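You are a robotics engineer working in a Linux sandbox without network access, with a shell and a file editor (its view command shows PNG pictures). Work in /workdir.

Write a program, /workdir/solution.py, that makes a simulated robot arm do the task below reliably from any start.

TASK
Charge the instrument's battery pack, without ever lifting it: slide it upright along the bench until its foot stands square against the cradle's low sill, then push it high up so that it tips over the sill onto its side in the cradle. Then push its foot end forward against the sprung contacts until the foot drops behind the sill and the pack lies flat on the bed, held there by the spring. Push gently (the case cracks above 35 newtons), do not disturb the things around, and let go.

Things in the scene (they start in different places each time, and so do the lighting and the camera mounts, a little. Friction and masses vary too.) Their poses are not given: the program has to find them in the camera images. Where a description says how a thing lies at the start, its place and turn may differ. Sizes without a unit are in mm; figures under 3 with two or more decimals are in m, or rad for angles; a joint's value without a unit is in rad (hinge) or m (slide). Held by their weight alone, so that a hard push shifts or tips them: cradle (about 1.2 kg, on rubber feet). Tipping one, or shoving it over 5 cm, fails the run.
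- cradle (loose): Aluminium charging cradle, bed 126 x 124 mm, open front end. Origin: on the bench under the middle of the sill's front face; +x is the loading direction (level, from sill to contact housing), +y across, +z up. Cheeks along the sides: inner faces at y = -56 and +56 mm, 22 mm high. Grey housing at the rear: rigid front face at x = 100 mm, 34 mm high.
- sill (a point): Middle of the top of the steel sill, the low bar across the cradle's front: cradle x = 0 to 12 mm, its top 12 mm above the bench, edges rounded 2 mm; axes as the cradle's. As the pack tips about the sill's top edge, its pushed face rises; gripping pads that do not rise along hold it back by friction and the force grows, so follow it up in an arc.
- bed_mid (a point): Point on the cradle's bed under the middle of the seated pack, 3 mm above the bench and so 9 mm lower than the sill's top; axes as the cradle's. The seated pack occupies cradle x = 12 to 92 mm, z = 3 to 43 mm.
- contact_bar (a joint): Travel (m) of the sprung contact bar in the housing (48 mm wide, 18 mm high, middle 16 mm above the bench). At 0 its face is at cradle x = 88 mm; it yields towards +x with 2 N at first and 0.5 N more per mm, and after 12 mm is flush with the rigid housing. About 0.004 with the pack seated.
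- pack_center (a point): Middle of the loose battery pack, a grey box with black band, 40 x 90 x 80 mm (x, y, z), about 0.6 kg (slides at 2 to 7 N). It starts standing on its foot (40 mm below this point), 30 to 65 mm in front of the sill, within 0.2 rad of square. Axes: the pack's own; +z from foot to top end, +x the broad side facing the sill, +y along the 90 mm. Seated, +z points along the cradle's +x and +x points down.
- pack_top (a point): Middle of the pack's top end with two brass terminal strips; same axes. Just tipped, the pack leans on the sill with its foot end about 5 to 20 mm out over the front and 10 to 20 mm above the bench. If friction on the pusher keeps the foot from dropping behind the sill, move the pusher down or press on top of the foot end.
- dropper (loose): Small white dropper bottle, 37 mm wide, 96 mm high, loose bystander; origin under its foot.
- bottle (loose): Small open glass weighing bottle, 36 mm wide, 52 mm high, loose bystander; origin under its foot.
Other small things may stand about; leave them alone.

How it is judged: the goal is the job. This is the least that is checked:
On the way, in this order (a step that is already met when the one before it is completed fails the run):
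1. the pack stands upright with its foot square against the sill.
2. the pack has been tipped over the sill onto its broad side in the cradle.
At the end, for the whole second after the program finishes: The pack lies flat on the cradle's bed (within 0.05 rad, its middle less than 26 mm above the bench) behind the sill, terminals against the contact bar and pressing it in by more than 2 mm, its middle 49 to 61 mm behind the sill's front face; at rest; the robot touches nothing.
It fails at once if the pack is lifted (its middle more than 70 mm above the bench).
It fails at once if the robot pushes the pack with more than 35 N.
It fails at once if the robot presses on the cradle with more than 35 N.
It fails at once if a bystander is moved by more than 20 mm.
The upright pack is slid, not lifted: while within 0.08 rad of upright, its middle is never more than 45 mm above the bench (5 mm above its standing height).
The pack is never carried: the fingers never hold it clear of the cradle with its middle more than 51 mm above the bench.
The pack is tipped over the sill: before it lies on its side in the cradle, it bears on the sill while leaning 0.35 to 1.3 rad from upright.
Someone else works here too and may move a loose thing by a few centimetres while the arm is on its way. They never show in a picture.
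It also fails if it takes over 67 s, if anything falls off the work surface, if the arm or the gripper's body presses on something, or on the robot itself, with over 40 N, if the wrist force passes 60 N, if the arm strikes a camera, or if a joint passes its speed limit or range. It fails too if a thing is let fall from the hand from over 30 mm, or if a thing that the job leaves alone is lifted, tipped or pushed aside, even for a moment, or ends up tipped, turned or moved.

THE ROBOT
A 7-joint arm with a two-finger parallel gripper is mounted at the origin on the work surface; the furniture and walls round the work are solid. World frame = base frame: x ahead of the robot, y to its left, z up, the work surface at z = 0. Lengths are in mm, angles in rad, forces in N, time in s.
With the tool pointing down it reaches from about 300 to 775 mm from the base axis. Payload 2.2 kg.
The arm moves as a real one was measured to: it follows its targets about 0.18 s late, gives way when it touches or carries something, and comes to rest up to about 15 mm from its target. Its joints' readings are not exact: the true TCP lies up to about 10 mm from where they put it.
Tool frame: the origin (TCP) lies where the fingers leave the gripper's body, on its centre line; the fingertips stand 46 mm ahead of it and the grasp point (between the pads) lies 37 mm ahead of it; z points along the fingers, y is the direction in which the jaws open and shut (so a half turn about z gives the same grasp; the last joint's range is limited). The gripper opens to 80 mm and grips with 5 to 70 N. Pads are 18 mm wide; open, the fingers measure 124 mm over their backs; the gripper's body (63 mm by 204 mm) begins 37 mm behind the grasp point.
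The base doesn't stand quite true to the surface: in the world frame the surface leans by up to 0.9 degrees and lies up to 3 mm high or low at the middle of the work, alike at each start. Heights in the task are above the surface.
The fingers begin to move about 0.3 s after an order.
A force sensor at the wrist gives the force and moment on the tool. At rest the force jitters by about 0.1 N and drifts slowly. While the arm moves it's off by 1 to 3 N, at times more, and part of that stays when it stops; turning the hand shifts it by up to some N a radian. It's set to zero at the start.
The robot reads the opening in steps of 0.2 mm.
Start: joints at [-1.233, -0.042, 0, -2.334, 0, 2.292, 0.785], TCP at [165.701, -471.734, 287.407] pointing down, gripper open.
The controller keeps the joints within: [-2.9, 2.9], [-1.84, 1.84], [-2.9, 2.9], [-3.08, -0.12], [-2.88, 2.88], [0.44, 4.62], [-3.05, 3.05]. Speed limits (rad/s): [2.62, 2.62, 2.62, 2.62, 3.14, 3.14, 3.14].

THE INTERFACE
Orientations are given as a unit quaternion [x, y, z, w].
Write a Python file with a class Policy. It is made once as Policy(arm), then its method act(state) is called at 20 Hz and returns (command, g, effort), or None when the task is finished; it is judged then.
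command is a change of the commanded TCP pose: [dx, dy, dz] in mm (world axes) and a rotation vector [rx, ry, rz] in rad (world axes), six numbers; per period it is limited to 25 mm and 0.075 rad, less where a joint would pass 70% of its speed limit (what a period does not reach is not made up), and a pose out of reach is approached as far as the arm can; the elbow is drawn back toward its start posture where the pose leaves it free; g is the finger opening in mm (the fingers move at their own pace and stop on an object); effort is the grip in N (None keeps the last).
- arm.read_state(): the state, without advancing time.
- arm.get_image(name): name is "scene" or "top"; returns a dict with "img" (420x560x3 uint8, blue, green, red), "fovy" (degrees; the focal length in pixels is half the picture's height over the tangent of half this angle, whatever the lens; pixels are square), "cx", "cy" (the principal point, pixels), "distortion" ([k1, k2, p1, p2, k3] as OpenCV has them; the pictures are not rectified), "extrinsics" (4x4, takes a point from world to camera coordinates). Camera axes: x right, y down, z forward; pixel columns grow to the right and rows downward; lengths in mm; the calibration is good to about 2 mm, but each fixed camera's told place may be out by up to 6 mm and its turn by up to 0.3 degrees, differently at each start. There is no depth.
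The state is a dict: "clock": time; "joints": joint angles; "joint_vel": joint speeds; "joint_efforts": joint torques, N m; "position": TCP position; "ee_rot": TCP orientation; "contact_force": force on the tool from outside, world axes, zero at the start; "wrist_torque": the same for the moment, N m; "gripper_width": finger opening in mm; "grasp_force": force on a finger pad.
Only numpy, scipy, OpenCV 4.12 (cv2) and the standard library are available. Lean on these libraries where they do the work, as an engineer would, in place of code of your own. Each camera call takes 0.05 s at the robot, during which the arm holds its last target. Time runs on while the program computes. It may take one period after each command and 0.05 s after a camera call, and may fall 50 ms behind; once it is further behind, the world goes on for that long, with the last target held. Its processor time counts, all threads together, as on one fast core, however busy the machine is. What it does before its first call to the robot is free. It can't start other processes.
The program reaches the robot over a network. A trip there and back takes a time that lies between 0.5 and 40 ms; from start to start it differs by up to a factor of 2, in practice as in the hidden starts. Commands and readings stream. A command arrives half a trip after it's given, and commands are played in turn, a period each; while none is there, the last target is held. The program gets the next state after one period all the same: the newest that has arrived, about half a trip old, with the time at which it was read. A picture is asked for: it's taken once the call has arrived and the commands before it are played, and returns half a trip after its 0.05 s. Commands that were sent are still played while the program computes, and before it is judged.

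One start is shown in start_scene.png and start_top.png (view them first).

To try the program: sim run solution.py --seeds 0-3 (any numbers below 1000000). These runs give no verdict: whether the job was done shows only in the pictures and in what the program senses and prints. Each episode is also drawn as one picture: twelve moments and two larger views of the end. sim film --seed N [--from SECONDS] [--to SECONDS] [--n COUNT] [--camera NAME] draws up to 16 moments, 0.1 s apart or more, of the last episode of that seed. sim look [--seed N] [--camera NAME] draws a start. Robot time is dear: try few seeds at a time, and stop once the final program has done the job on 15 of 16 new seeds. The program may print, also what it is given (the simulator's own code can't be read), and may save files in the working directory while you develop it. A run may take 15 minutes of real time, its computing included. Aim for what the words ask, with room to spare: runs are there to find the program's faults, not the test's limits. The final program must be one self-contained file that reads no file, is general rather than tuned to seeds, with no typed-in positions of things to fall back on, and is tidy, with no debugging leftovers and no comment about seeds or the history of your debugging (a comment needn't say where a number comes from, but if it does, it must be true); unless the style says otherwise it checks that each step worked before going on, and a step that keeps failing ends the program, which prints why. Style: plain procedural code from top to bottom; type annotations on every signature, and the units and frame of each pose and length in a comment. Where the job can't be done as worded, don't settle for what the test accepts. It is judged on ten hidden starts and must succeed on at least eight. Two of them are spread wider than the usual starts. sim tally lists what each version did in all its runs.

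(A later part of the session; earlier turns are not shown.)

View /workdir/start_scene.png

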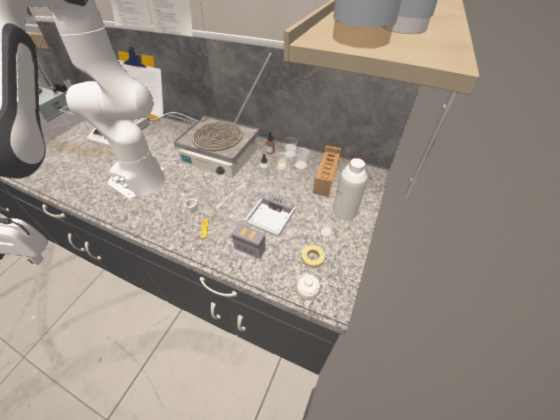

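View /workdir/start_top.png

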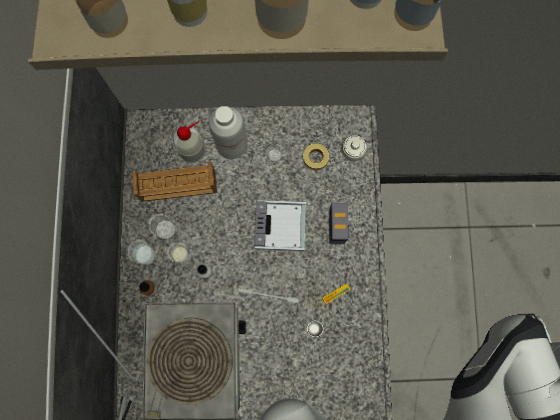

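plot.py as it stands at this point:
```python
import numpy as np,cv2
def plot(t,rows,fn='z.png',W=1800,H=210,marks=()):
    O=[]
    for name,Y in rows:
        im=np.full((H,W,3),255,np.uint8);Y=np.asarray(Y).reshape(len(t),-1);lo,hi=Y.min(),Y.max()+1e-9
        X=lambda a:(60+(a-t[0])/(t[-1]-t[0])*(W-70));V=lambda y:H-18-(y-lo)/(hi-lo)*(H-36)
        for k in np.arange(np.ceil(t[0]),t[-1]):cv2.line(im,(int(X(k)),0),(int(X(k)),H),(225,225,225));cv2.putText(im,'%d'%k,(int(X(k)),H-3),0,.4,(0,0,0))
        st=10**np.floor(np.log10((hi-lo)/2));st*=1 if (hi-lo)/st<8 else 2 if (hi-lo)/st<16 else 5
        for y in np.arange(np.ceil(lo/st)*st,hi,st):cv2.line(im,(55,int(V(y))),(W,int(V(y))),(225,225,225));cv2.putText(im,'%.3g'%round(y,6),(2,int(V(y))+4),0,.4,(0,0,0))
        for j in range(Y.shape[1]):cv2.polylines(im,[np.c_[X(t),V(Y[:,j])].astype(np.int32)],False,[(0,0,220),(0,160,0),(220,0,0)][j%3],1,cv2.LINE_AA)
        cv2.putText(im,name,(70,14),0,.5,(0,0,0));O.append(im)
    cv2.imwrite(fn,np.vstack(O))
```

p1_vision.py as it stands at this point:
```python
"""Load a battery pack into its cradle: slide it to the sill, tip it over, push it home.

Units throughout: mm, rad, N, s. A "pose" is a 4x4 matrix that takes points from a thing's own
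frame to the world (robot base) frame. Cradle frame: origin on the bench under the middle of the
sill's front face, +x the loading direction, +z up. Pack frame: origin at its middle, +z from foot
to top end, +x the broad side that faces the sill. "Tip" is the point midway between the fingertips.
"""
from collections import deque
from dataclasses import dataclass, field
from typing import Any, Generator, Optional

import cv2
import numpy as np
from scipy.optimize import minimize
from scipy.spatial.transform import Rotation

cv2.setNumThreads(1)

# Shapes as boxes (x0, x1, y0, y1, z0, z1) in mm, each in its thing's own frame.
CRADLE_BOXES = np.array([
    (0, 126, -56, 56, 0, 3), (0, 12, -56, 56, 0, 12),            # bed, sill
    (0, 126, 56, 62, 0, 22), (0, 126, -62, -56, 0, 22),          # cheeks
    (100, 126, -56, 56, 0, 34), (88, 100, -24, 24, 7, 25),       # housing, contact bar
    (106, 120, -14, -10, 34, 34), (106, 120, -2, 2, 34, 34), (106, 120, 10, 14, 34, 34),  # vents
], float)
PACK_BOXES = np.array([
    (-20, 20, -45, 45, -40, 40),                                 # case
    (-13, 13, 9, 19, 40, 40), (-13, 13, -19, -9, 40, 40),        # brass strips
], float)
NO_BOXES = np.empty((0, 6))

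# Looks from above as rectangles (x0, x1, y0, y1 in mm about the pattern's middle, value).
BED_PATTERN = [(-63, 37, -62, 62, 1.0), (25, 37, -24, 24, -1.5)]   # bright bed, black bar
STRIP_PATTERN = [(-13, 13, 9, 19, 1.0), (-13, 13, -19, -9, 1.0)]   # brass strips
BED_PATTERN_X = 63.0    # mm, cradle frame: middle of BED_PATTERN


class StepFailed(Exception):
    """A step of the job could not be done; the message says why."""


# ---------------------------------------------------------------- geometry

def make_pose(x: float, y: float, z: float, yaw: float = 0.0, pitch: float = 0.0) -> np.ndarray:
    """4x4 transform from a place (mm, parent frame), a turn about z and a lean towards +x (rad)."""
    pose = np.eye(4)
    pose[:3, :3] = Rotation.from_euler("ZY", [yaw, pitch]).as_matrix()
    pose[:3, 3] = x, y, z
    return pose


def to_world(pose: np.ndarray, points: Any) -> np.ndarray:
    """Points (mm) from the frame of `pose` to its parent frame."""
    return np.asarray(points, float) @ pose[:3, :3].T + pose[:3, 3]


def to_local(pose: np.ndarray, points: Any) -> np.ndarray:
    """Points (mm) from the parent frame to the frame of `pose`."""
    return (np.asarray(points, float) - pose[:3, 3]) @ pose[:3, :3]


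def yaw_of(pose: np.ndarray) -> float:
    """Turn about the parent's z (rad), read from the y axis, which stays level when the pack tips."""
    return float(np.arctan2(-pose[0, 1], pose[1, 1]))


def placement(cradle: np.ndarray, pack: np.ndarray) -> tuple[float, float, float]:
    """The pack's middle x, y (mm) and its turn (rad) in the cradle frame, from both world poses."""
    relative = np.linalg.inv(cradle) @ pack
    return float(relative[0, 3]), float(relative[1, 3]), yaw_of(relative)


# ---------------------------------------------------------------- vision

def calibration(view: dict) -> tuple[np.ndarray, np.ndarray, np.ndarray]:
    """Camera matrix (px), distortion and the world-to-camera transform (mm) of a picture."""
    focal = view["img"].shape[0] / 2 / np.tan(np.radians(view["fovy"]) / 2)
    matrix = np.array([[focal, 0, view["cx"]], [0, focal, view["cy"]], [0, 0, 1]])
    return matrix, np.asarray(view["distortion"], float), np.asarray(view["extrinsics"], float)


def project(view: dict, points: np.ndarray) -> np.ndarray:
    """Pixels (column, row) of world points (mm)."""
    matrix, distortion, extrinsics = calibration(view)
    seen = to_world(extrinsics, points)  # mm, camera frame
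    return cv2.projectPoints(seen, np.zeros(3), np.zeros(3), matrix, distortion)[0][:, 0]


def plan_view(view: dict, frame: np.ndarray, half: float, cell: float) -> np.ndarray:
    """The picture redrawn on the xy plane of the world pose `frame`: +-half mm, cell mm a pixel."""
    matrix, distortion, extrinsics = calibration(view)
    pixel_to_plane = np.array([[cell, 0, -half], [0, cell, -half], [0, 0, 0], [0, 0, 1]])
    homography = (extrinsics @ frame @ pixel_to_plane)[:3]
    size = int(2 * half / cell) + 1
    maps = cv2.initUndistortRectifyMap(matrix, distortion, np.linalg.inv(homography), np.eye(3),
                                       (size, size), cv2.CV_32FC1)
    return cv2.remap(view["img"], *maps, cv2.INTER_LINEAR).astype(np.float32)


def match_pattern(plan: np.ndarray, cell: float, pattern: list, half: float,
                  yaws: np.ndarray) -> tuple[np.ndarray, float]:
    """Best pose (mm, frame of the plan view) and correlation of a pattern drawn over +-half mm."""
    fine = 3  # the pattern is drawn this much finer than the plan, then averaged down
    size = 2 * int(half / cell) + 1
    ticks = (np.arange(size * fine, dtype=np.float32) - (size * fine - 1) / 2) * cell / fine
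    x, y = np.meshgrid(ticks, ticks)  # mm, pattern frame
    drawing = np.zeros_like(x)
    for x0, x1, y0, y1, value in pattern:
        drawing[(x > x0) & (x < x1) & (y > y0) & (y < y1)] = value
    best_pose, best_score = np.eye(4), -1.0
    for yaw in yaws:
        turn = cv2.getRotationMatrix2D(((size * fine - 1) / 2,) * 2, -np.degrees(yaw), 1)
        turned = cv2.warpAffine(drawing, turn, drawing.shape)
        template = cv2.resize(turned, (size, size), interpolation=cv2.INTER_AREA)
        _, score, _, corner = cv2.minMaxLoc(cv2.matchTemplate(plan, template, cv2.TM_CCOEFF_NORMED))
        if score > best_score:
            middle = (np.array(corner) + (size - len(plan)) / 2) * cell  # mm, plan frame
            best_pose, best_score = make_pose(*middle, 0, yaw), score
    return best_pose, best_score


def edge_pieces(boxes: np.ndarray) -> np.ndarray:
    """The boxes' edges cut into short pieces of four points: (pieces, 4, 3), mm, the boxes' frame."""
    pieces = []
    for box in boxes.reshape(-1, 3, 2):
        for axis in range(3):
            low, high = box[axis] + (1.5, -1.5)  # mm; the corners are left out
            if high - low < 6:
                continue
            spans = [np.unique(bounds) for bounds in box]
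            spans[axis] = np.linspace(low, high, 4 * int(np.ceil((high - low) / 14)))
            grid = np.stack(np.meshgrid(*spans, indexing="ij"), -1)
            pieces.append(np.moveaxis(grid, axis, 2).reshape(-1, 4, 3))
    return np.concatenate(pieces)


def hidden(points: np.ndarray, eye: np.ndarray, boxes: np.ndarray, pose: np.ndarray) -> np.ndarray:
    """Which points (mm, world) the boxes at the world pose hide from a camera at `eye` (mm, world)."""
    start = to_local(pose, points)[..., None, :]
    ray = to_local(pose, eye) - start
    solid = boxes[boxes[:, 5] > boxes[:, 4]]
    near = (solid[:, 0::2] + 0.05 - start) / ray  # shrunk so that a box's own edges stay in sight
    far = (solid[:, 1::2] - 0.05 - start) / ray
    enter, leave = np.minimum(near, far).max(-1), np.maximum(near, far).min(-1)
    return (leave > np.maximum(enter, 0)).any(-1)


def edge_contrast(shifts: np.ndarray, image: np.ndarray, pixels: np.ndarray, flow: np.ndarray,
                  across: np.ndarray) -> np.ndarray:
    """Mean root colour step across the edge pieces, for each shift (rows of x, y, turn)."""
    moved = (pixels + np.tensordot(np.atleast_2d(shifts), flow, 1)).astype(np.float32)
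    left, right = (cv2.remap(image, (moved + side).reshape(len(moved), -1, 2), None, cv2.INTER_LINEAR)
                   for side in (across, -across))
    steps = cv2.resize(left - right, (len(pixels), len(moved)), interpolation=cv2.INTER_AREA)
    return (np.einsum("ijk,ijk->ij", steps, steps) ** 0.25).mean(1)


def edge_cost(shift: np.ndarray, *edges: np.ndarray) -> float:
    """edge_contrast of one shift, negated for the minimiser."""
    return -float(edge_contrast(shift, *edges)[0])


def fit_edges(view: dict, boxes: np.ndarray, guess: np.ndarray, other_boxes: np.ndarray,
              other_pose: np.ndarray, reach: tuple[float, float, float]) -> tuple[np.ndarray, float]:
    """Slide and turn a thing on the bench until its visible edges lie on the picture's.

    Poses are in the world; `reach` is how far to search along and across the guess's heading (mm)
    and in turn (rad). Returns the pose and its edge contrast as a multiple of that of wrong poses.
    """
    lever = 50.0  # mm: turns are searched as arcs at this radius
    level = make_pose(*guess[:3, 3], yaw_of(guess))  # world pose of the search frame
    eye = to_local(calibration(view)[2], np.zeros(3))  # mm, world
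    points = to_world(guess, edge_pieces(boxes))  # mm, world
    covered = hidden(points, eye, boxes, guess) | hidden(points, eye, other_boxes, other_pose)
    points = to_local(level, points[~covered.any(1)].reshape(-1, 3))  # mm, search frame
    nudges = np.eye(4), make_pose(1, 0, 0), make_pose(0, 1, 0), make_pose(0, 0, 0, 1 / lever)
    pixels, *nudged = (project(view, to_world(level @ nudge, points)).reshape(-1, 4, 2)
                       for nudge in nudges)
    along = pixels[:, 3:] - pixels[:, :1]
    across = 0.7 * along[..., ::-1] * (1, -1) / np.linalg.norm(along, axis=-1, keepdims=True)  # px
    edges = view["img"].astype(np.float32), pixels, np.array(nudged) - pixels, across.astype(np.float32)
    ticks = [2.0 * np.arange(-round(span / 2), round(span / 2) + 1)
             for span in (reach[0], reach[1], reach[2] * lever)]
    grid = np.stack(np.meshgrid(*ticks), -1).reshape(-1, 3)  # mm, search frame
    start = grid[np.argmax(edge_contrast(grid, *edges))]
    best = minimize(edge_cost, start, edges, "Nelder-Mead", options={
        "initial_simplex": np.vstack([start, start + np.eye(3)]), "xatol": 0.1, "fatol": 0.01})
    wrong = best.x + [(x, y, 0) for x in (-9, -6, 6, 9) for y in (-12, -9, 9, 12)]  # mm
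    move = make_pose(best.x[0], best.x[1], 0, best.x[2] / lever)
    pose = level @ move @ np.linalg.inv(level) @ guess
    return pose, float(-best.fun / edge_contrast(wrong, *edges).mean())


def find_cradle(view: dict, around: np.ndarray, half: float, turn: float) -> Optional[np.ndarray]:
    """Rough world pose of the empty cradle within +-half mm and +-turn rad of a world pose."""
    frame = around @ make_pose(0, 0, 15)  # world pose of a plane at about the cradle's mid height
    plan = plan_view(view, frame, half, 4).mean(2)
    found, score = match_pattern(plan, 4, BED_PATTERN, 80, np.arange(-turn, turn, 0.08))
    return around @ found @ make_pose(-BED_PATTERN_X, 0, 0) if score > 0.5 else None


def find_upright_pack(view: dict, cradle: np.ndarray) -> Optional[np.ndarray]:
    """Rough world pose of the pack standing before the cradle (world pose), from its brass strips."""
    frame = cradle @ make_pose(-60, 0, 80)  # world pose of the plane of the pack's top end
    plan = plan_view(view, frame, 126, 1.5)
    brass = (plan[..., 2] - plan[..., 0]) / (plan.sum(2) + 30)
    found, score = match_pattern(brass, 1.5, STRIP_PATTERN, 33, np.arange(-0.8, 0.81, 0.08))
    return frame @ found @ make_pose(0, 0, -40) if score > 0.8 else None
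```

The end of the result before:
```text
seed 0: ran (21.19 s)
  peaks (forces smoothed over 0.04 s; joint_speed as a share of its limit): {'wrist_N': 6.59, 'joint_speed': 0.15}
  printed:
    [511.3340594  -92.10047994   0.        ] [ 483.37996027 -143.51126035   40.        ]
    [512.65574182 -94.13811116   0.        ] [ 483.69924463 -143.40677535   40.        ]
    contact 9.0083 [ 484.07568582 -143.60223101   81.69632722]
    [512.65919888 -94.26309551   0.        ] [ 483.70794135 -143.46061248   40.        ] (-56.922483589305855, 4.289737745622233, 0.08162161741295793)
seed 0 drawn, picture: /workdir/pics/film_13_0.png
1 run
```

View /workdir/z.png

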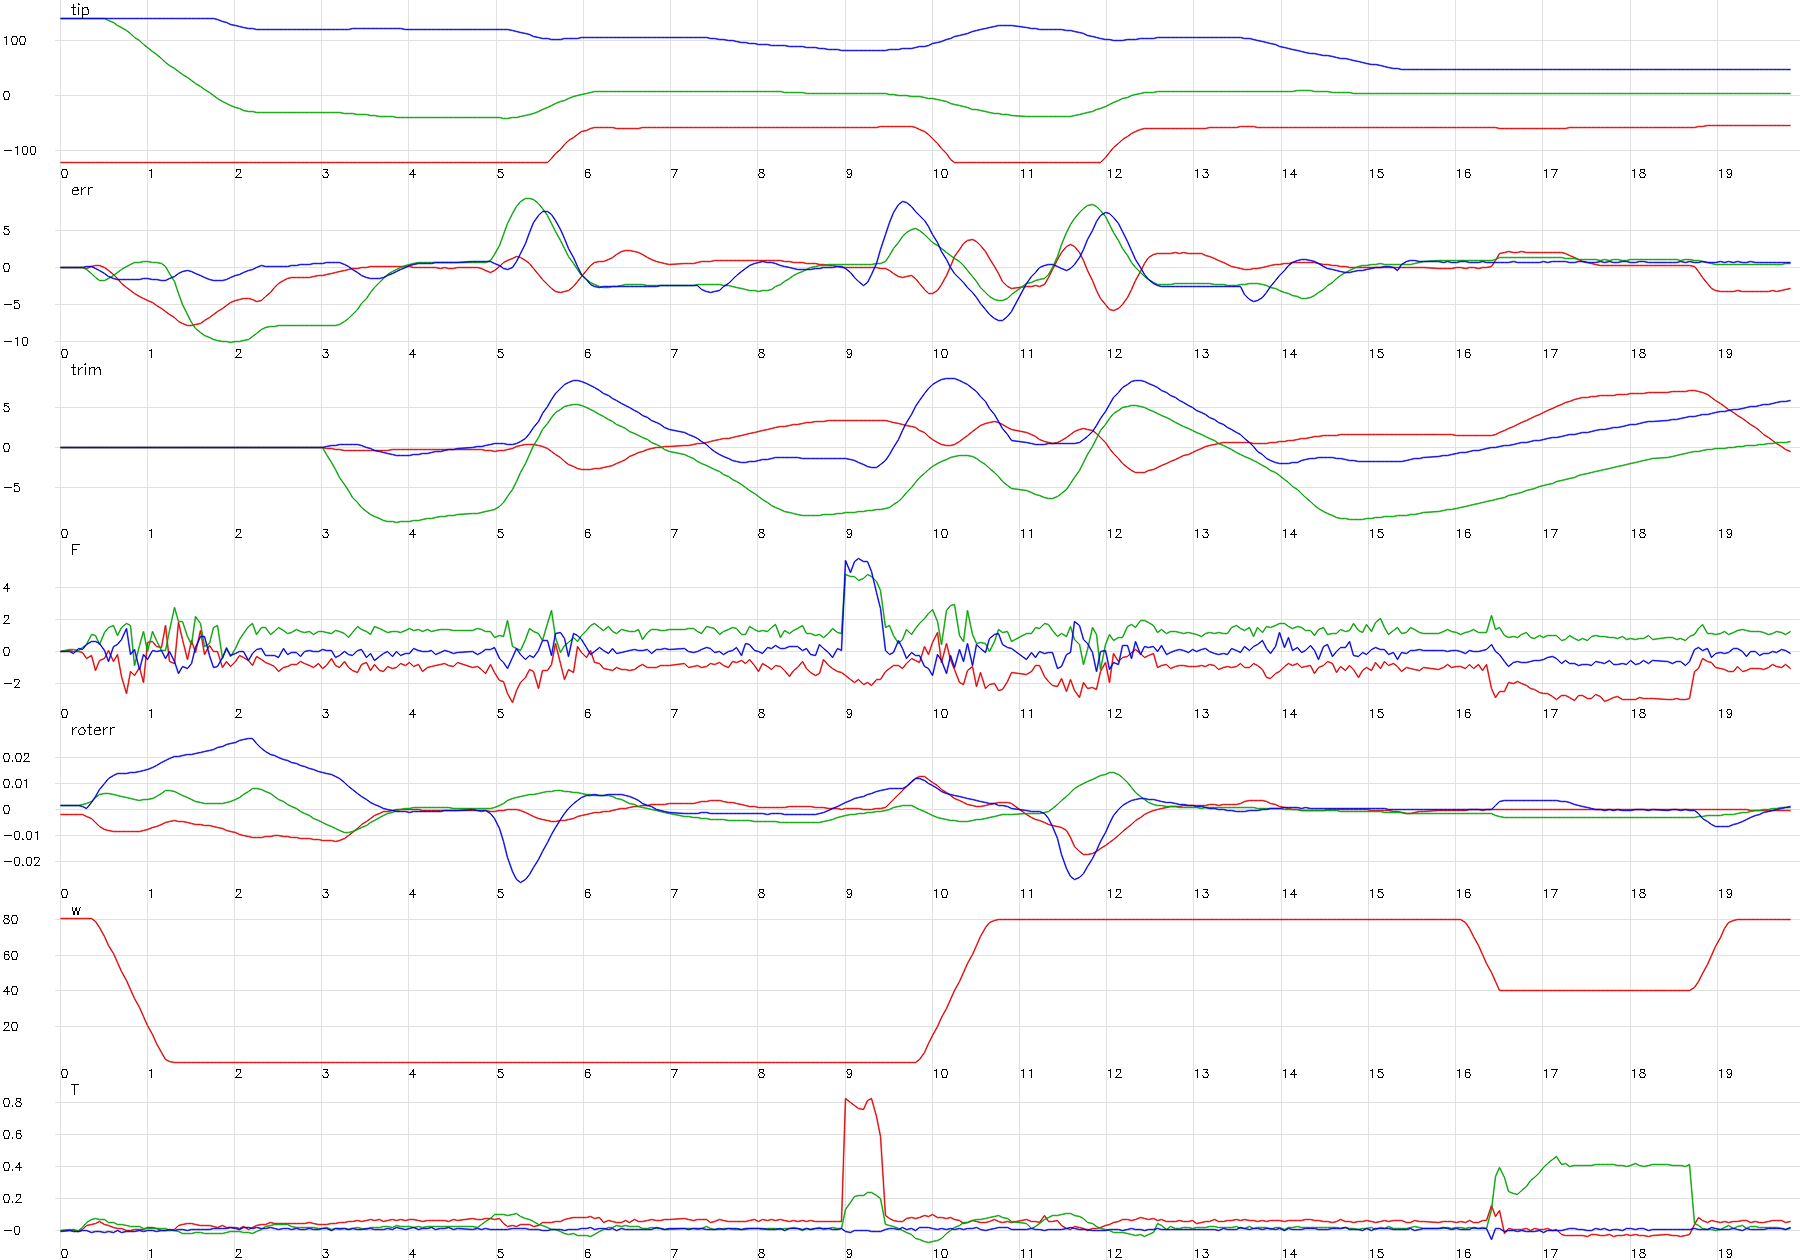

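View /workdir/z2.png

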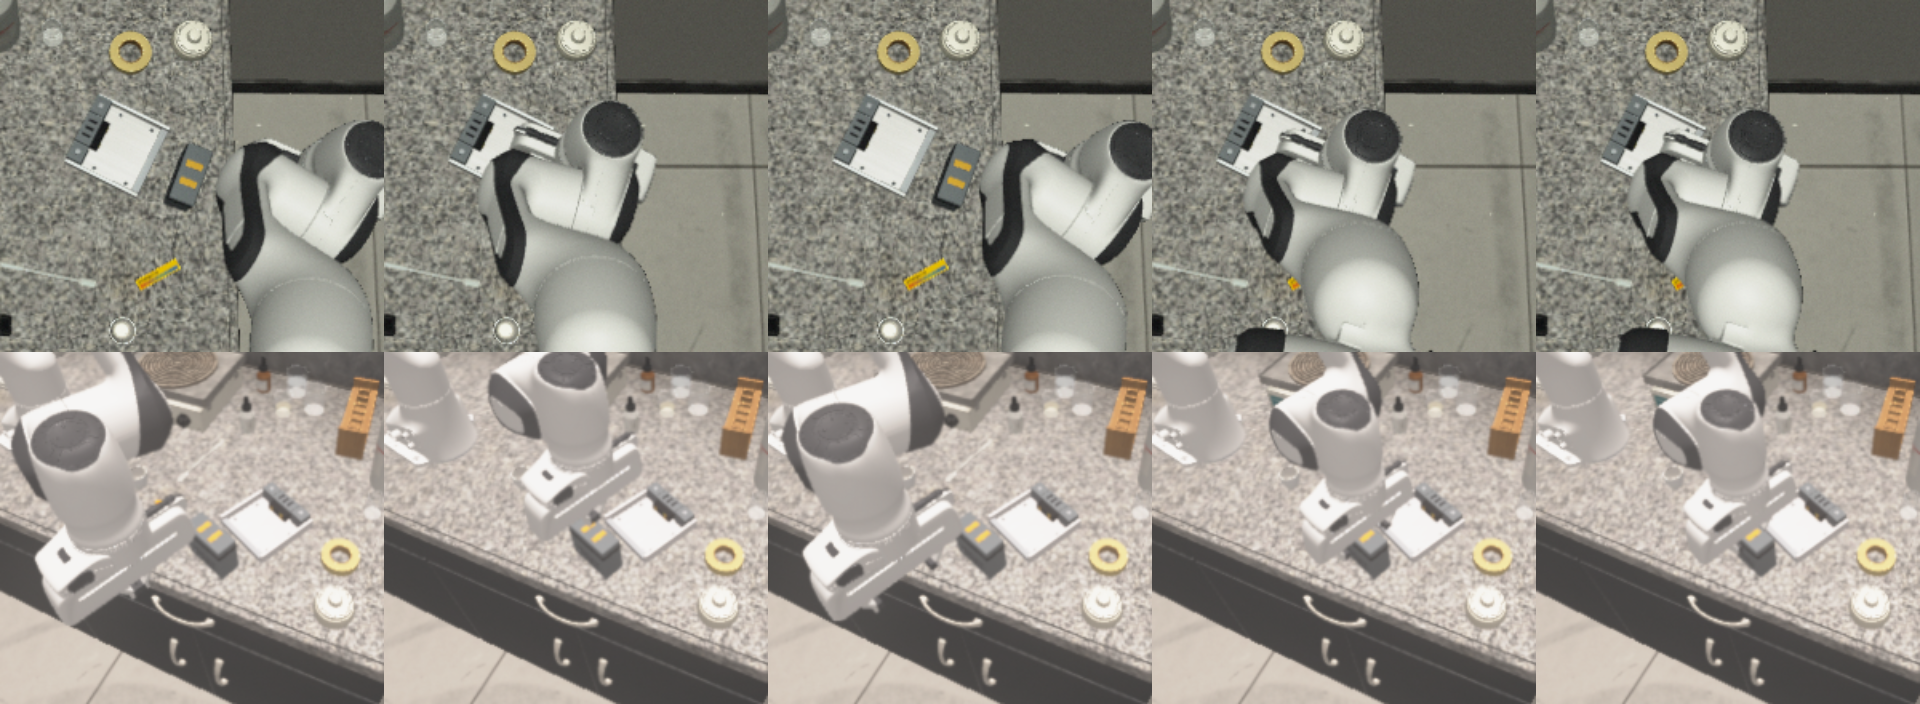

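```bash
cd /workdir; python3 - <<'E'
s=open('p1_vision.py').read()
a=s.index('PACK_BOXES = ');b=s.index('# Looks from above')
s=s[:a]+'''STRIP_BOXES = np.array([(-13, 13, 9, 19, 40, 40), (-13, 13, -19, -9, 40, 40)], float)
PACK_BOXES = np.vstack([(-19, 19, -44, 44, -39, 39), STRIP_BOXES])  # case, less its rounded edges
PACK_BACK_BOXES = np.array([(-20, -20, -44, 44, -39, 39)], float)   # the side that ends up on top

'''+s[b:]
s=s.replace("solid = boxes[boxes[:, 5] > boxes[:, 4]]","solid = boxes[(boxes[:, 1::2] > boxes[:, 0::2]).all(1)]")
s=s.replace('''

class StepFailed''','''
PERIOD = 0.05           # s between commands
LAG = 5                 # periods from a command until its effect is read back
FINGER_LENGTH = 46.0    # mm, tool z: from the TCP to the tip
FINGER_BACK = 11.0      # mm, tool y: from the tip to the back of a shut finger near its end
JAWS_OPEN = 80.0        # mm
GRIP = 14.0             # N
TIPPED_PITCH = 1.73     # rad from upright: the pack leaning on the sill after its fall
TRIES = 3               # of each step
LAST_START = 56.0       # s: no step is begun later than this

Steps = Generator[tuple, None, Any]  # yields one robot command a period


@dataclass
class Rig:
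    """What the program knows. Places are in mm in the world frame."""
    arm: Any
    state: dict                 # newest robot state
    goal: np.ndarray            # where the tip should be now, as the joints' readings put it
    heading: float              # rad about world z: the level line the jaws should open along
    sent_place: np.ndarray      # TCP place last commanded
    sent_turn: Rotation         # TCP orientation last commanded
    opening: float = 0.0        # mm, ordered finger opening
    trail: deque = field(default_factory=lambda: deque(maxlen=LAG + 1))  # recent goals
    trim: np.ndarray = field(default_factory=lambda: np.zeros(6))    # mm, rad: integral correction
    offset: np.ndarray = field(default_factory=lambda: np.zeros(3))  # arm's reading less top camera's
    cradle: np.ndarray = field(default_factory=lambda: np.eye(4))    # pose by the top camera
    pack: np.ndarray = field(default_factory=lambda: np.eye(4))      # pose by the top camera


class StepFailed''')
s+='''
def locate(rig: Rig, view: dict) -> None:
    """Update the world poses of cradle and pack from a top picture, starting from the last ones."""
    pack = find_upright_pack(view, rig.cradle)
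    if pack is not None:
        cradle = find_cradle(view, rig.cradle, 240, 0.6)
        if cradle is None:
            raise StepFailed("the cradle is no longer in sight")
        rig.cradle, _ = fit_edges(view, CRADLE_BOXES, cradle, PACK_BOXES, pack, (6, 6, 0.08))
        rig.pack, _ = fit_edges(view, STRIP_BOXES, pack, CRADLE_BOXES, rig.cradle, (0, 0, 0.08))
        return
    lying = make_pose(42, 0, 26, 0, TIPPED_PITCH)  # cradle frame: between just tipped and seated
    for reach in (10, 44):  # mm
        cradle, contrast = fit_edges(view, CRADLE_BOXES, rig.cradle, PACK_BOXES, rig.cradle @ lying,
                                     (reach, reach, 0.12))
        if contrast > 1.6:
            break
    else:
        raise StepFailed("the cradle is no longer in sight")
    pack, contrast = fit_edges(view, PACK_BACK_BOXES, cradle @ lying, CRADLE_BOXES, cradle, (30, 12, 0.2))
    if contrast < 1.3:
        raise StepFailed("the pack is neither standing before the cradle nor lying in it")
    rig.cradle, rig.pack = cradle, pack


def survey(rig: Rig) -> None:
    """Find cradle and pack from the start posture, and split the difference between the cameras."""
    top, scene = rig.arm.get_image("top"), rig.arm.get_image("scene")
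    eye, ahead = to_local(calibration(top)[2], [(0, 0, 0), (0, 0, 1)])  # mm, world
    middle = eye + (ahead - eye) * eye[2] / (eye[2] - ahead[2])  # mm, world: mid-picture on the bench
    cradle = find_cradle(top, make_pose(*middle), 380, np.pi)
    if cradle is None:
        raise StepFailed("no cradle in sight")
    rig.cradle = cradle
    locate(rig, top)
    pack, contrast = fit_edges(scene, PACK_BOXES, rig.pack, CRADLE_BOXES, rig.cradle, (24, 24, 0))
    if contrast > 1.5:
        rig.offset = (pack[:3, 3] - rig.pack[:3, 3]) / 2


# ---------------------------------------------------------------- motion

def tip_of(state: dict) -> np.ndarray:
    """The tip (mm, world) as the joints' readings put it."""
    return state["position"] + Rotation.from_quat(state["ee_rot"]).apply([0, 0, FINGER_LENGTH])


def force_of(state: dict) -> np.ndarray:
    """Force on the tool (N, world axes)."""
    return np.array(state["contact_force"], float)


def bench_frame(rig: Rig, pose: np.ndarray) -> np.ndarray:
    """Level world pose on the bench under a pose seen by the top camera, in the arm's own readings."""
    return make_pose(*(rig.offset + (pose[0, 3], pose[1, 3], 0)), yaw_of(pose))


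def servo(rig: Rig, soft_axes: tuple = ()) -> tuple:
    """One period's command that steers the tip to rig.goal, fingers down, jaws along rig.heading.

    PI feedback takes out joint friction and sag, except along `soft_axes` (perpendicular unit
    vectors, world), where the arm is left as springy as it is.
    """
    turn = Rotation.from_euler("ZX", [rig.heading - np.pi / 2, np.pi])
    rig.trail.append((rig.goal, turn))
    due_place, due_turn = rig.trail[0]
    miss = due_place - tip_of(rig.state)  # mm, world
    for axis in soft_axes:
        miss -= axis * (miss @ axis)
    twist = (due_turn * Rotation.from_quat(rig.state["ee_rot"]).inv()).as_rotvec()  # rad, world
    bound = np.repeat([25.0, 0.15], 3)  # mm, rad
    rig.trim = np.clip(rig.trim + 0.18 * np.r_[miss, twist], -bound, bound)
    turn = Rotation.from_rotvec(rig.trim[3:] + 0.5 * twist) * turn
    place = rig.goal + rig.trim[:3] + 0.5 * miss - turn.apply([0, 0, FINGER_LENGTH])  # mm, world
    command = np.r_[place - rig.sent_place, (turn * rig.sent_turn.inv()).as_rotvec()]
    rig.sent_place, rig.sent_turn = place, turn
    return command, rig.opening, GRIP


def hold(rig: Rig, seconds: float, soft_axes: tuple = ()) -> Steps:
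    """Keep the goal for a while. Returns the mean force (N, world) over the last 0.2 s."""
    forces = []
    for _ in range(round(seconds / PERIOD)):
        yield servo(rig, soft_axes)
        forces.append(force_of(rig.state))
    return np.mean(forces[-4:], axis=0)


def line(rig: Rig, end: np.ndarray, heading: float, speed: float) -> list[tuple[np.ndarray, float]]:
    """Eased goals (mm, world) and headings (rad), one a period, to `end` at a mean speed (mm/s)."""
    seconds = max(np.linalg.norm(end - rig.goal) / speed, abs(heading - rig.heading) / 0.8, 0.3)
    share = np.linspace(0, 1, round(seconds / PERIOD) + 1)[1:]
    return [(rig.goal + (end - rig.goal) * s, rig.heading + (heading - rig.heading) * s)
            for s in share * share * (3 - 2 * share)]


def jaw_heading(frame: np.ndarray) -> float:
    """Of the two headings (rad, world) along a world pose's x axis, the one that suits the wrist."""
    easy = np.arctan2(frame[1, 3], frame[0, 3]) + np.pi / 2
    return float(easy + (yaw_of(frame) - easy + np.pi / 2) % np.pi - np.pi / 2)


def move(rig: Rig, frame: np.ndarray, point: tuple, speed: float = 170.0) -> Steps:
    """Move the tip through free air to a point (mm, in the level world pose `frame`)."""
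    for rig.goal, rig.heading in line(rig, to_world(frame, point), jaw_heading(frame), speed):
        yield servo(rig)


def rise(rig: Rig, height: float) -> Steps:
    """Raise the tip straight up to at least `height` (mm above the bench)."""
    end = np.r_[rig.goal[:2], max(rig.goal[2], rig.offset[2] + height)]  # mm, world
    for rig.goal, rig.heading in line(rig, end, rig.heading, 100):
        yield servo(rig)


def lower(rig: Rig, height: float, speed: float, limit: float) -> Steps:
    """Lower the tip to `height` (mm above the bench) at `speed` (mm/s), feeling its way.

    Returns None if the way was free, else the height (mm above the bench) where it met `limit` (N).
    """
    rest = yield from hold(rig, 0.45)
    floor = rig.offset[2] + height  # mm, world z
    for _ in range(round((rig.goal[2] - floor) / (speed * PERIOD)) + LAG):
        rig.goal = np.r_[rig.goal[:2], max(floor, rig.goal[2] - speed * PERIOD)]
        yield servo(rig)
        if force_of(rig.state)[2] - rest[2] > limit:
            rig.goal = np.r_[rig.goal[:2], tip_of(rig.state)[2]]
            rig.trail.clear()
            return float(rig.goal[2] - rig.offset[2])
    return None


def adopt_tip(rig: Rig) -> None:
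    """Make the tip's present place the goal, after contact has held it back from the old one."""
    tip = tip_of(rig.state)
    rig.trim[:3] += rig.goal - tip
    rig.goal = tip
    rig.trail.clear()


def ease_off(rig: Rig, forward: np.ndarray, rest: np.ndarray, soft_axes: tuple) -> Steps:
    """Draw back against `forward` (unit vector, world) until the push is near the force `rest` (N)."""
    for _ in range(30):
        if (rest - force_of(rig.state)) @ forward < 3.0:
            break
        rig.goal = rig.goal - forward * 25 * PERIOD
        yield servo(rig, soft_axes)


# ---------------------------------------------------------------- the job

def look(rig: Rig) -> Steps:
    """Swing the arm out of the top camera's way and locate cradle and pack."""
    yield from rise(rig, 105)
    x, y = rig.pack[:2, 3]  # mm, world
    radius = min(np.hypot(x, y), 560)  # mm from the base axis
    bearing = np.arctan2(y, x) - 215 / radius  # rad, world: 215 mm to the right of the pack
    aside = make_pose(radius * np.cos(bearing), radius * np.sin(bearing), 0, yaw_of(rig.cradle))
    yield from move(rig, aside, (0, 0, 120), 220)
    yield from hold(rig, 0.15)
    locate(rig, rig.arm.get_image("top"))


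def feel_height(rig: Rig) -> Steps:
    """Touch the pack's top to learn the bench's height in the arm's readings. Returns a complaint."""
    rig.opening = 0.0
    aimed = rig.pack[:3, 3]  # mm, world
    yield from move(rig, bench_frame(rig, rig.pack), (0, 0, 102))
    height = yield from lower(rig, 60, 15, 2.5)
    if height is not None:
        rig.offset[2] += height - 80
    yield from look(rig)
    if height is None or np.linalg.norm(rig.pack[:3, 3] - aimed) > 12:
        return "the fingers did not meet the pack's top where it was seen"
    return None


def slide_to_sill(rig: Rig) -> Steps:
    """Guide the standing pack along the bench between the pads up to the sill. Returns a complaint."""
    rig.opening = JAWS_OPEN
    yield from move(rig, bench_frame(rig, rig.pack), (0, 0, 98))
    if (yield from lower(rig, 44, 45, 4.0)) is not None:
        yield from look(rig)
        return "the fingers could not get round the pack"
    rest = yield from hold(rig, 0.25)
    frame = bench_frame(rig, rig.cradle)
    forward, up = frame[:3, 0], frame[:3, 2]
    rig.opening = 0.0
    yield from hold(rig, 1.0, (forward, up))
    adopt_tip(rig)
    stop = None  # mm, world: the tip when the foot met the sill
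    if abs(rig.state["gripper_width"] - 40) < 5:
        stop = yield from drag(rig, frame, rest)
        yield from ease_off(rig, forward, rest, (forward, up))
    rig.opening = JAWS_OPEN
    yield from hold(rig, 0.8, (forward, up))
    adopt_tip(rig)
    yield from look(rig)
    if stop is None or not at_sill(rig):
        return "the pack did not end up square against the sill"
    rig.offset += forward * (to_local(bench_frame(rig, rig.cradle), stop)[0] + 20)
    return None


def drag(rig: Rig, frame: np.ndarray, rest: np.ndarray) -> Steps:
    """Line the gripped pack up with the cradle (world pose `frame`), then slide it on until it stops.

    The height follows the force, so the pack's weight stays on the bench. `rest` is the force
    (N, world) on the empty hand. Returns the tip (mm, world) at the stop, None if there was none.
    """
    forward, up = frame[:3, 0], frame[:3, 2]
    path = line(rig, to_world(frame, (-40, 0, 44)), jaw_heading(frame), 25)
    for goal, rig.heading in path:
        load = force_of(rig.state) - rest  # N, world
        if np.linalg.norm(load) > 15:
            return None
        rig.goal = np.r_[goal[:2], rig.goal[2] + 0.12 * load[2]]
        yield servo(rig, (up,))
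    places, pushes = [], []  # mm along the cradle's x; N
    for _ in range(100):
        load = force_of(rig.state) - rest
        places.append(to_local(frame, tip_of(rig.state))[0])
        pushes.append(-load @ forward)
        sliding = [push for x, push in zip(places, pushes) if places[0] + 2 < x < places[-1] - 2]
        if pushes[-1] > (np.median(sliding) + 4 if sliding else 13):
            return tip_of(rig.state)
        rig.goal = rig.goal + forward * 13 * PERIOD + up * 0.12 * load[2]
        yield servo(rig, (forward, up))
    return None


def tipping_arc(lean: float) -> tuple[float, float, float]:
    """Tip (mm, cradle frame) on a spot high on the pack's back as it leans (rad) on the sill."""
    spot = 66.0  # mm above the pack's foot
    toe = 2 - (2 + 10 * np.sin(lean)) / np.cos(lean)  # mm, cradle x of the foot's edge on the bench
    return (toe - 40 * np.cos(lean) + spot * np.sin(lean) - FINGER_BACK, 0.0,
            40 * np.sin(lean) + spot * np.cos(lean))


def tip_over(rig: Rig) -> Steps:
    """Push the pack high on its back, in an arc, until it falls into the cradle. Returns a complaint."""
    rig.opening = 0.0
    frame = bench_frame(rig, rig.cradle) @ make_pose(0, placement(rig.cradle, rig.pack)[1], 0)
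    x, _, z = tipping_arc(0.0)  # mm, cradle frame
    yield from move(rig, frame, (x - 16, 0, 95))
    if (yield from lower(rig, z, 45, 4.0)) is None:
        rest = yield from hold(rig, 0.2)
        yield from move(rig, frame, (x - 4, 0, z), 25)
        for lean in np.linspace(-0.06, 0.95, 60):
            rig.goal = to_world(frame, tipping_arc(lean))
            yield servo(rig)
            if np.linalg.norm(force_of(rig.state) - rest) > 14:
                yield from move(rig, frame, (x - 16, 0, z), 30)
                break
        yield from hold(rig, 0.3)
    yield from look(rig)
    return "the pack did not tip over" if upright(rig) else None


def push_home(rig: Rig) -> Steps:
    """Push the lying pack's foot past the sill and press it down on the bed. Returns a complaint."""
    rig.opening = 0.0
    foot = to_local(rig.cradle, to_world(rig.pack, (-20, 0, -40)))  # mm, cradle frame: its top edge
    frame = bench_frame(rig, rig.cradle) @ make_pose(0, placement(rig.cradle, rig.pack)[1], 0)
    forward, up = frame[:3, 0], frame[:3, 2]
    yield from move(rig, frame, (foot[0] - 32, 0, 75))
    if (yield from lower(rig, 30, 45, 4.0)) is not None:
        yield from look(rig)
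        return "the fingers could not get behind the pack's foot"
    rest = yield from hold(rig, 0.25)
    for _ in range(140):
        reached = to_local(frame, tip_of(rig.state))[0] + FINGER_BACK  # mm, cradle x of the foot
        if reached > 17 or (rest - force_of(rig.state)) @ forward > 13:
            break
        rig.goal = rig.goal + forward * 16 * PERIOD
        yield servo(rig, (forward,))
    for _ in range(12):
        rig.goal = rig.goal - up * 0.8
        yield servo(rig, (forward,))
    yield from hold(rig, 0.25, (forward,))
    yield from ease_off(rig, forward, rest, (forward,))
    adopt_tip(rig)
    yield from move(rig, frame, (-18, 0, 26), 40)
    yield from rise(rig, 66)
    yield from move(rig, frame, (28, 0, 66), 80)
    height = yield from lower(rig, 34, 18, 6.0)
    yield from look(rig)
    x, _, turn = placement(rig.cradle, rig.pack)
    if height is None or abs(height - 43) > 3.5 or x < 47 or abs(turn) > 0.08:
        return "the pack's foot did not drop behind the sill"
    return None


def upright(rig: Rig) -> bool:
    """Whether the pack was last seen standing."""
    return bool(rig.pack[2, 2] > 0.9)


def at_sill(rig: Rig) -> bool:
    """Whether the pack was last seen standing square against the sill, between the cheeks."""
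    x, y, turn = placement(rig.cradle, rig.pack)  # mm, mm, rad; cradle frame
    return upright(rig) and abs(x + 20) < 4 and abs(y) < 7 and abs(turn) < 0.07


def job(rig: Rig) -> Steps:
    """The whole job, each step checked and tried again if need be."""
    survey(rig)
    yield from look(rig)
    for step in (feel_height, slide_to_sill, tip_over, push_home):
        for _ in range(TRIES):
            if rig.state["clock"] > LAST_START:
                raise StepFailed(f"no time left for {step.__name__}")
            complaint = yield from step(rig)
            if complaint is None:
                break
            print(f"{step.__name__}: {complaint}")
        else:
            raise StepFailed(f"{step.__name__} failed {TRIES} times")
    print("Done: the pack lies flat behind the sill.")


class Policy:
    """Plays the job one command a period."""

    def __init__(self, arm: Any) -> None:
        state = arm.read_state()
        turn = Rotation.from_quat(state["ee_rot"])
        jaws = turn.apply([0, -1, 0])  # unit vector, world
        self.rig = Rig(arm, state, tip_of(state), float(np.arctan2(jaws[1], jaws[0])),
                       np.array(state["position"], float), turn)
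        self.steps = job(self.rig)

    def act(self, state: dict) -> Optional[tuple]:
        self.rig.state = state
        try:
            return next(self.steps, None)
        except StepFailed as failure:
            print(f"Stopped: {failure}.")
            return None
'''
open('solution.py','w').write(s)
E
cat > wrap.py <<'E'

# ---- development logging
import pickle
_L=[];_P=[];_servo=servo;_locate=locate;_lower=lower;_fit=fit_edges;_C=[]
def servo(rig,*a,**k):
    r=_servo(rig,*a,**k);s=rig.state
    tw=(rig.trail[0][1]*Rotation.from_quat(s['ee_rot']).inv()).as_rotvec()
    _L.append(np.r_[s['clock'],rig.trail[0][0],tip_of(s),s['contact_force'],rig.trim,tw,s['gripper_width'],s['wrist_torque'],s['joints']]);return r
def fit_edges(*a):
    r=_fit(*a);_C.append(round(r[1],2));return r
def locate(rig,view):
    _C.clear()
    try:return _locate(rig,view)
    finally:
        _P.append((view,rig.cradle,rig.pack));print('t=%.1f'%rig.state['clock'],'cradle',rig.cradle[:2,3].round(1),round(yaw_of(rig.cradle),3),'pack',np.round(placement(rig.cradle,rig.pack),2).tolist(),'off',rig.offset.round(1),_C)
def lower(*a,**k):
    h=yield from _lower(*a,**k)
    if h is not None:print('  touch %.1f'%h)
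    return h
_Pol=Policy
class Policy(_Pol):
    def act(s,st):
        r=_Pol.act(s,st)
        if r is None:
            k=int(abs(_P[0][0]['extrinsics'][0][3])*1e4)%1000000;print('log',k)
            pickle.dump((np.array(_L),_P,bench_frame(s.rig,s.rig.cradle),s.rig.arm.get_image('scene')),open(f'/workdir/data/r_{k}.pkl','wb'))
        return r
E
cat > go.sh <<'E'
cd /workdir; cat solution.py wrap.py $2 > dev.py; sim run dev.py --seeds $1 | tee out.txt | grep -v '^  printed\|    log '
awk '/^seed [0-9]+:/{s=$2;sub(":","",s)} /^    log /{print "mv data/r_"$2".pkl data/run"s".pkl"}' out.txt | sh
E
cat > pl.py <<'E'
import pickle,sys;from plot import *
L,P,c,_=pickle.load(open(f'data/run{sys.argv[1]}.pkl','rb'));R=c[:3,:3]
if len(sys.argv)>2:L=L[(L[:,0]>float(sys.argv[2]))&(L[:,0]<float(sys.argv[3]))]
e=L[:,1:4]-L[:,4:7]
plot(L[:,0],[('tip',((L[:,4:7]-c[:3,3])@R).clip(-90,100)),('err',e@R),('trim',L[:,10:13]@R),('F',L[:,7:10]@R),('roterr',L[:,16:19]@R),('w',L[:,19].clip(38,45)),('T',L[:,20:23]@R)],H=180)
E
sh go.sh 0; python3 pl.py 0 8 70
```

View /workdir/z.png

```text
seed 0: stopped at 67.00 s: out of time (67.0 s, 0.76 s of it while the program computed)
  peaks (forces smoothed over 0.04 s; joint_speed as a share of its limit): {'wrist_N': 25.31, 'joint_speed': 0.28}
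    t=0.0 cradle [512.5 -94. ] 1.112 pack [-57.08, 4.03, 0.08] off [0. 0. 0.] [2.46, 2.47]
    t=2.0 cradle [512.6 -94. ] 1.112 pack [-57.08, 4.03, 0.09] off [-3.8  1.6  0. ] [2.44, 2.43]
      touch 81.5
    t=6.7 cradle [512.6 -94.1] 1.113 pack [-56.98, 3.94, 0.08] off [-3.8  1.6  1.5] [2.44, 2.44]
    t=17.0 cradle [512.3 -94. ] 1.109 pack [-21.28, 0.24, -0.02] off [-3.8  1.6  1.5] [2.5, 2.32]
    t=25.1 cradle [513.3 -93.9] 1.119 pack [21.41, 5.87, -0.01] off [-6.3 -3.5  1.5] [2.37, 2.02]
      touch 43.8
    t=40.1 cradle [516.  -82.1] 1.089 pack [35.48, -5.89, -0.0] off [-6.3 -3.5  1.5] [1.6, 1.65, 1.76]
    push_home: the pack's foot did not drop behind the sill
      touch 44.0
    t=54.8 cradle [519.  -77.5] 1.091 pack [35.52, -5.64, -0.01] off [-6.3 -3.5  1.5] [1.62, 1.73]
    push_home: the pack's foot did not drop behind the sill
      touch 44.0
seed 0 drawn, picture: /workdir/pics/film_14_0.png
1 run
Traceback (most recent call last):
  File "/workdir/pl.py", line 2, in <module>
    L,P,c,_=pickle.load(open(f'data/run{sys.argv[1]}.pkl','rb'));R=c[:3,:3]
                        ~~~~^^^^^^^^^^^^^^^^^^^^^^^^^^^^^^^^^^^
FileNotFoundError: [Errno 2] No such file or directory: 'data/run0.pkl'
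```

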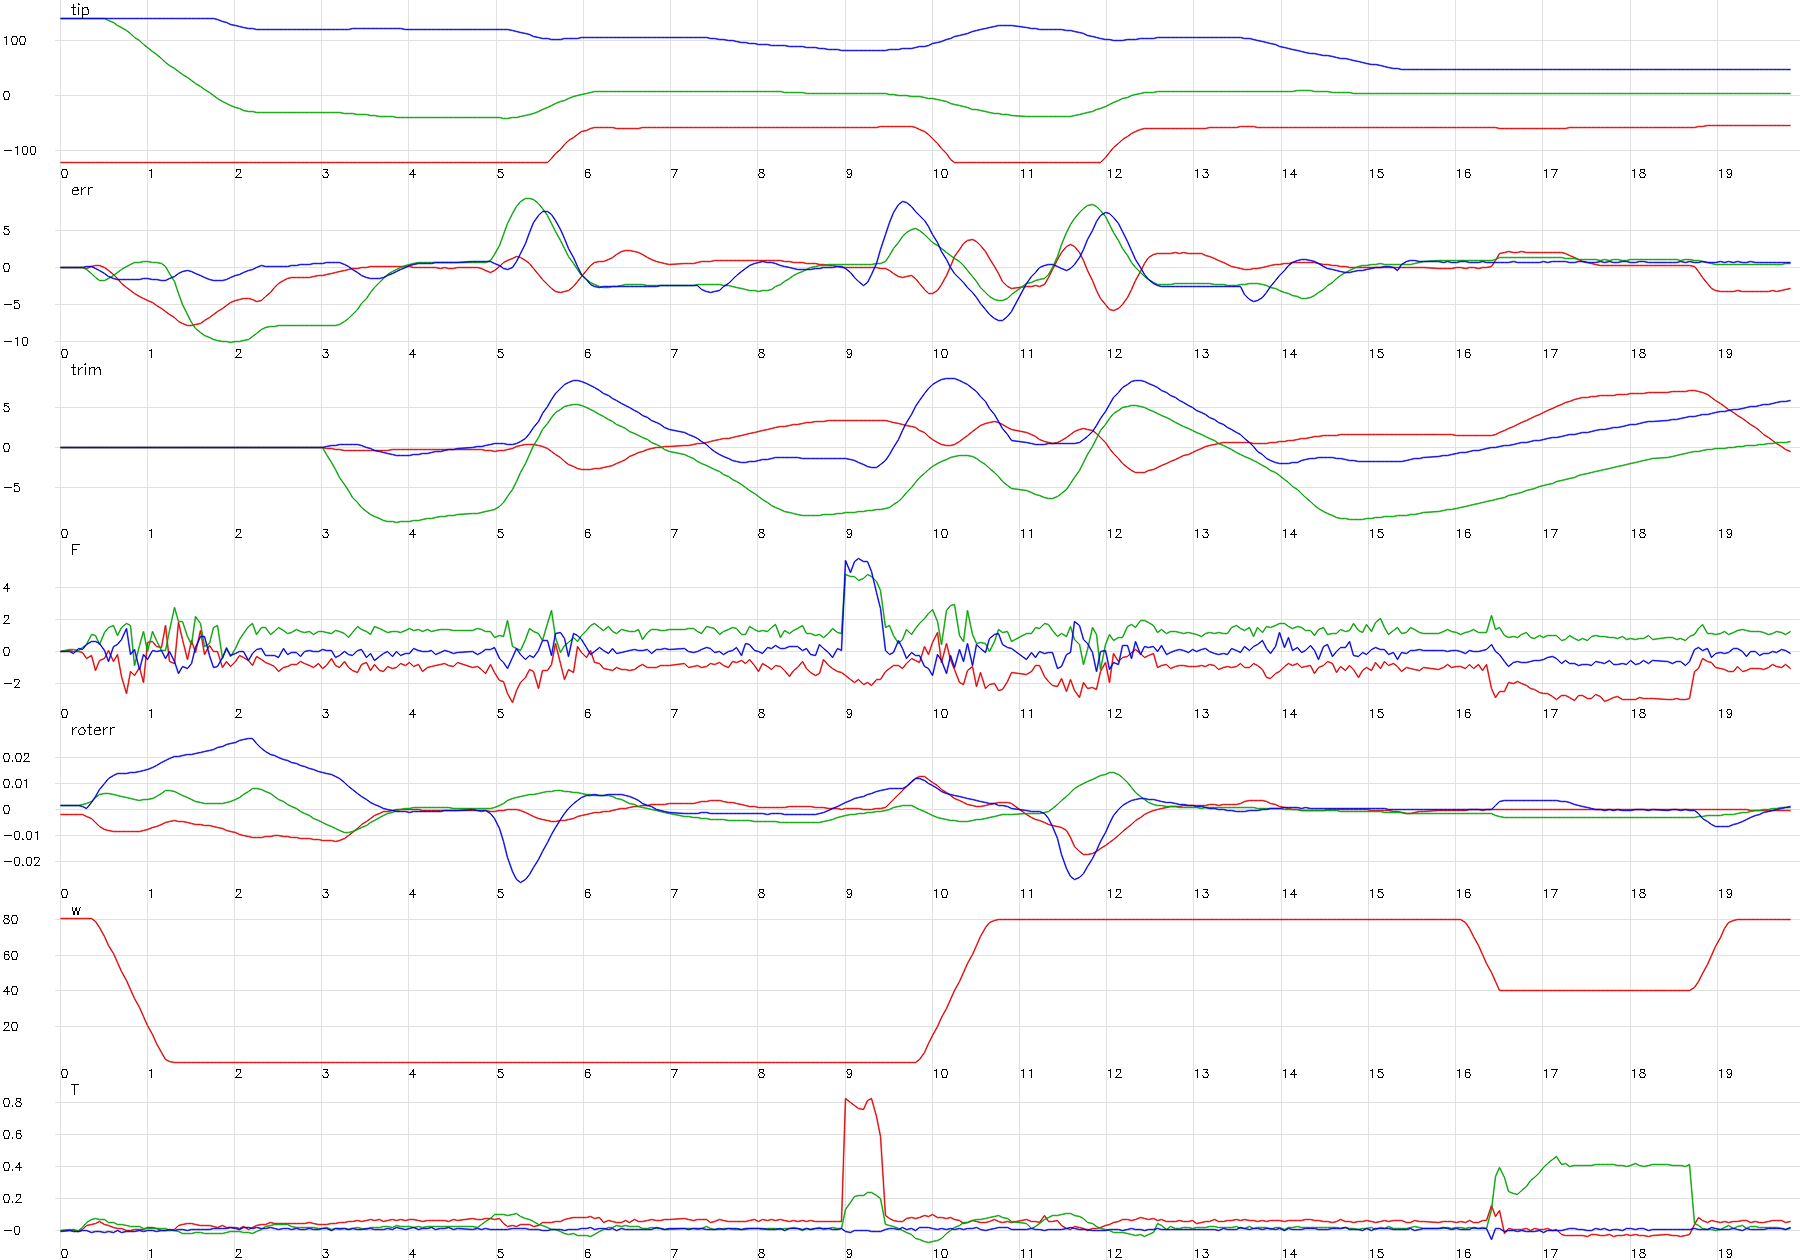

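View /workdir/pics/film_14_0.png

```bash
cd /workdir; sim film --seed 0 --from 19 --to 40 --n 16; sim film --seed 0 --camera x
```

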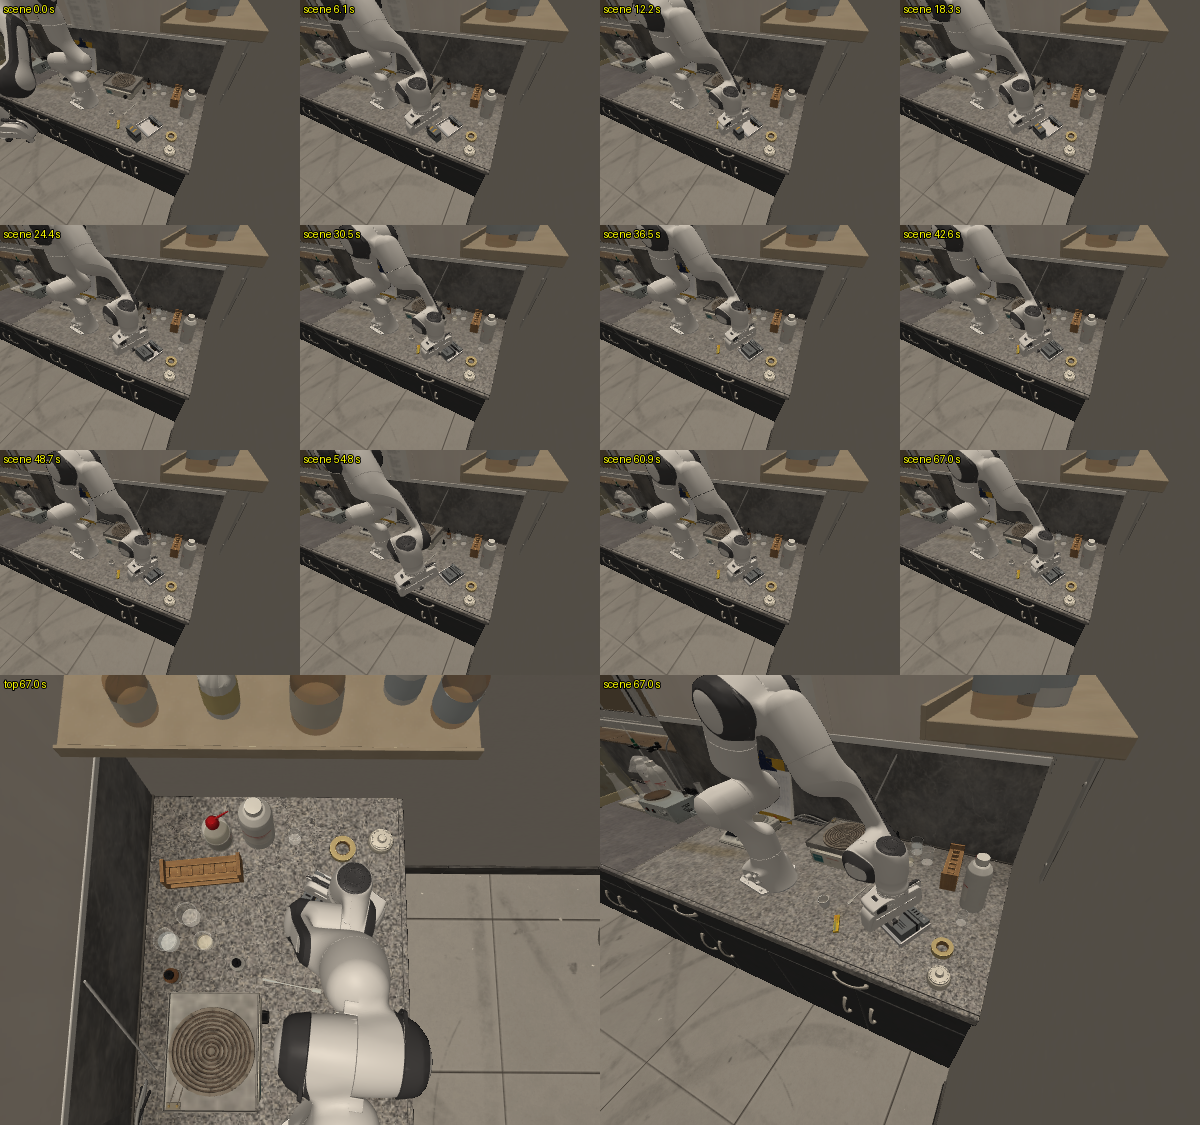

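```text
picture: /workdir/pics/part_0_0.png
refused: cameras: scene, top
```

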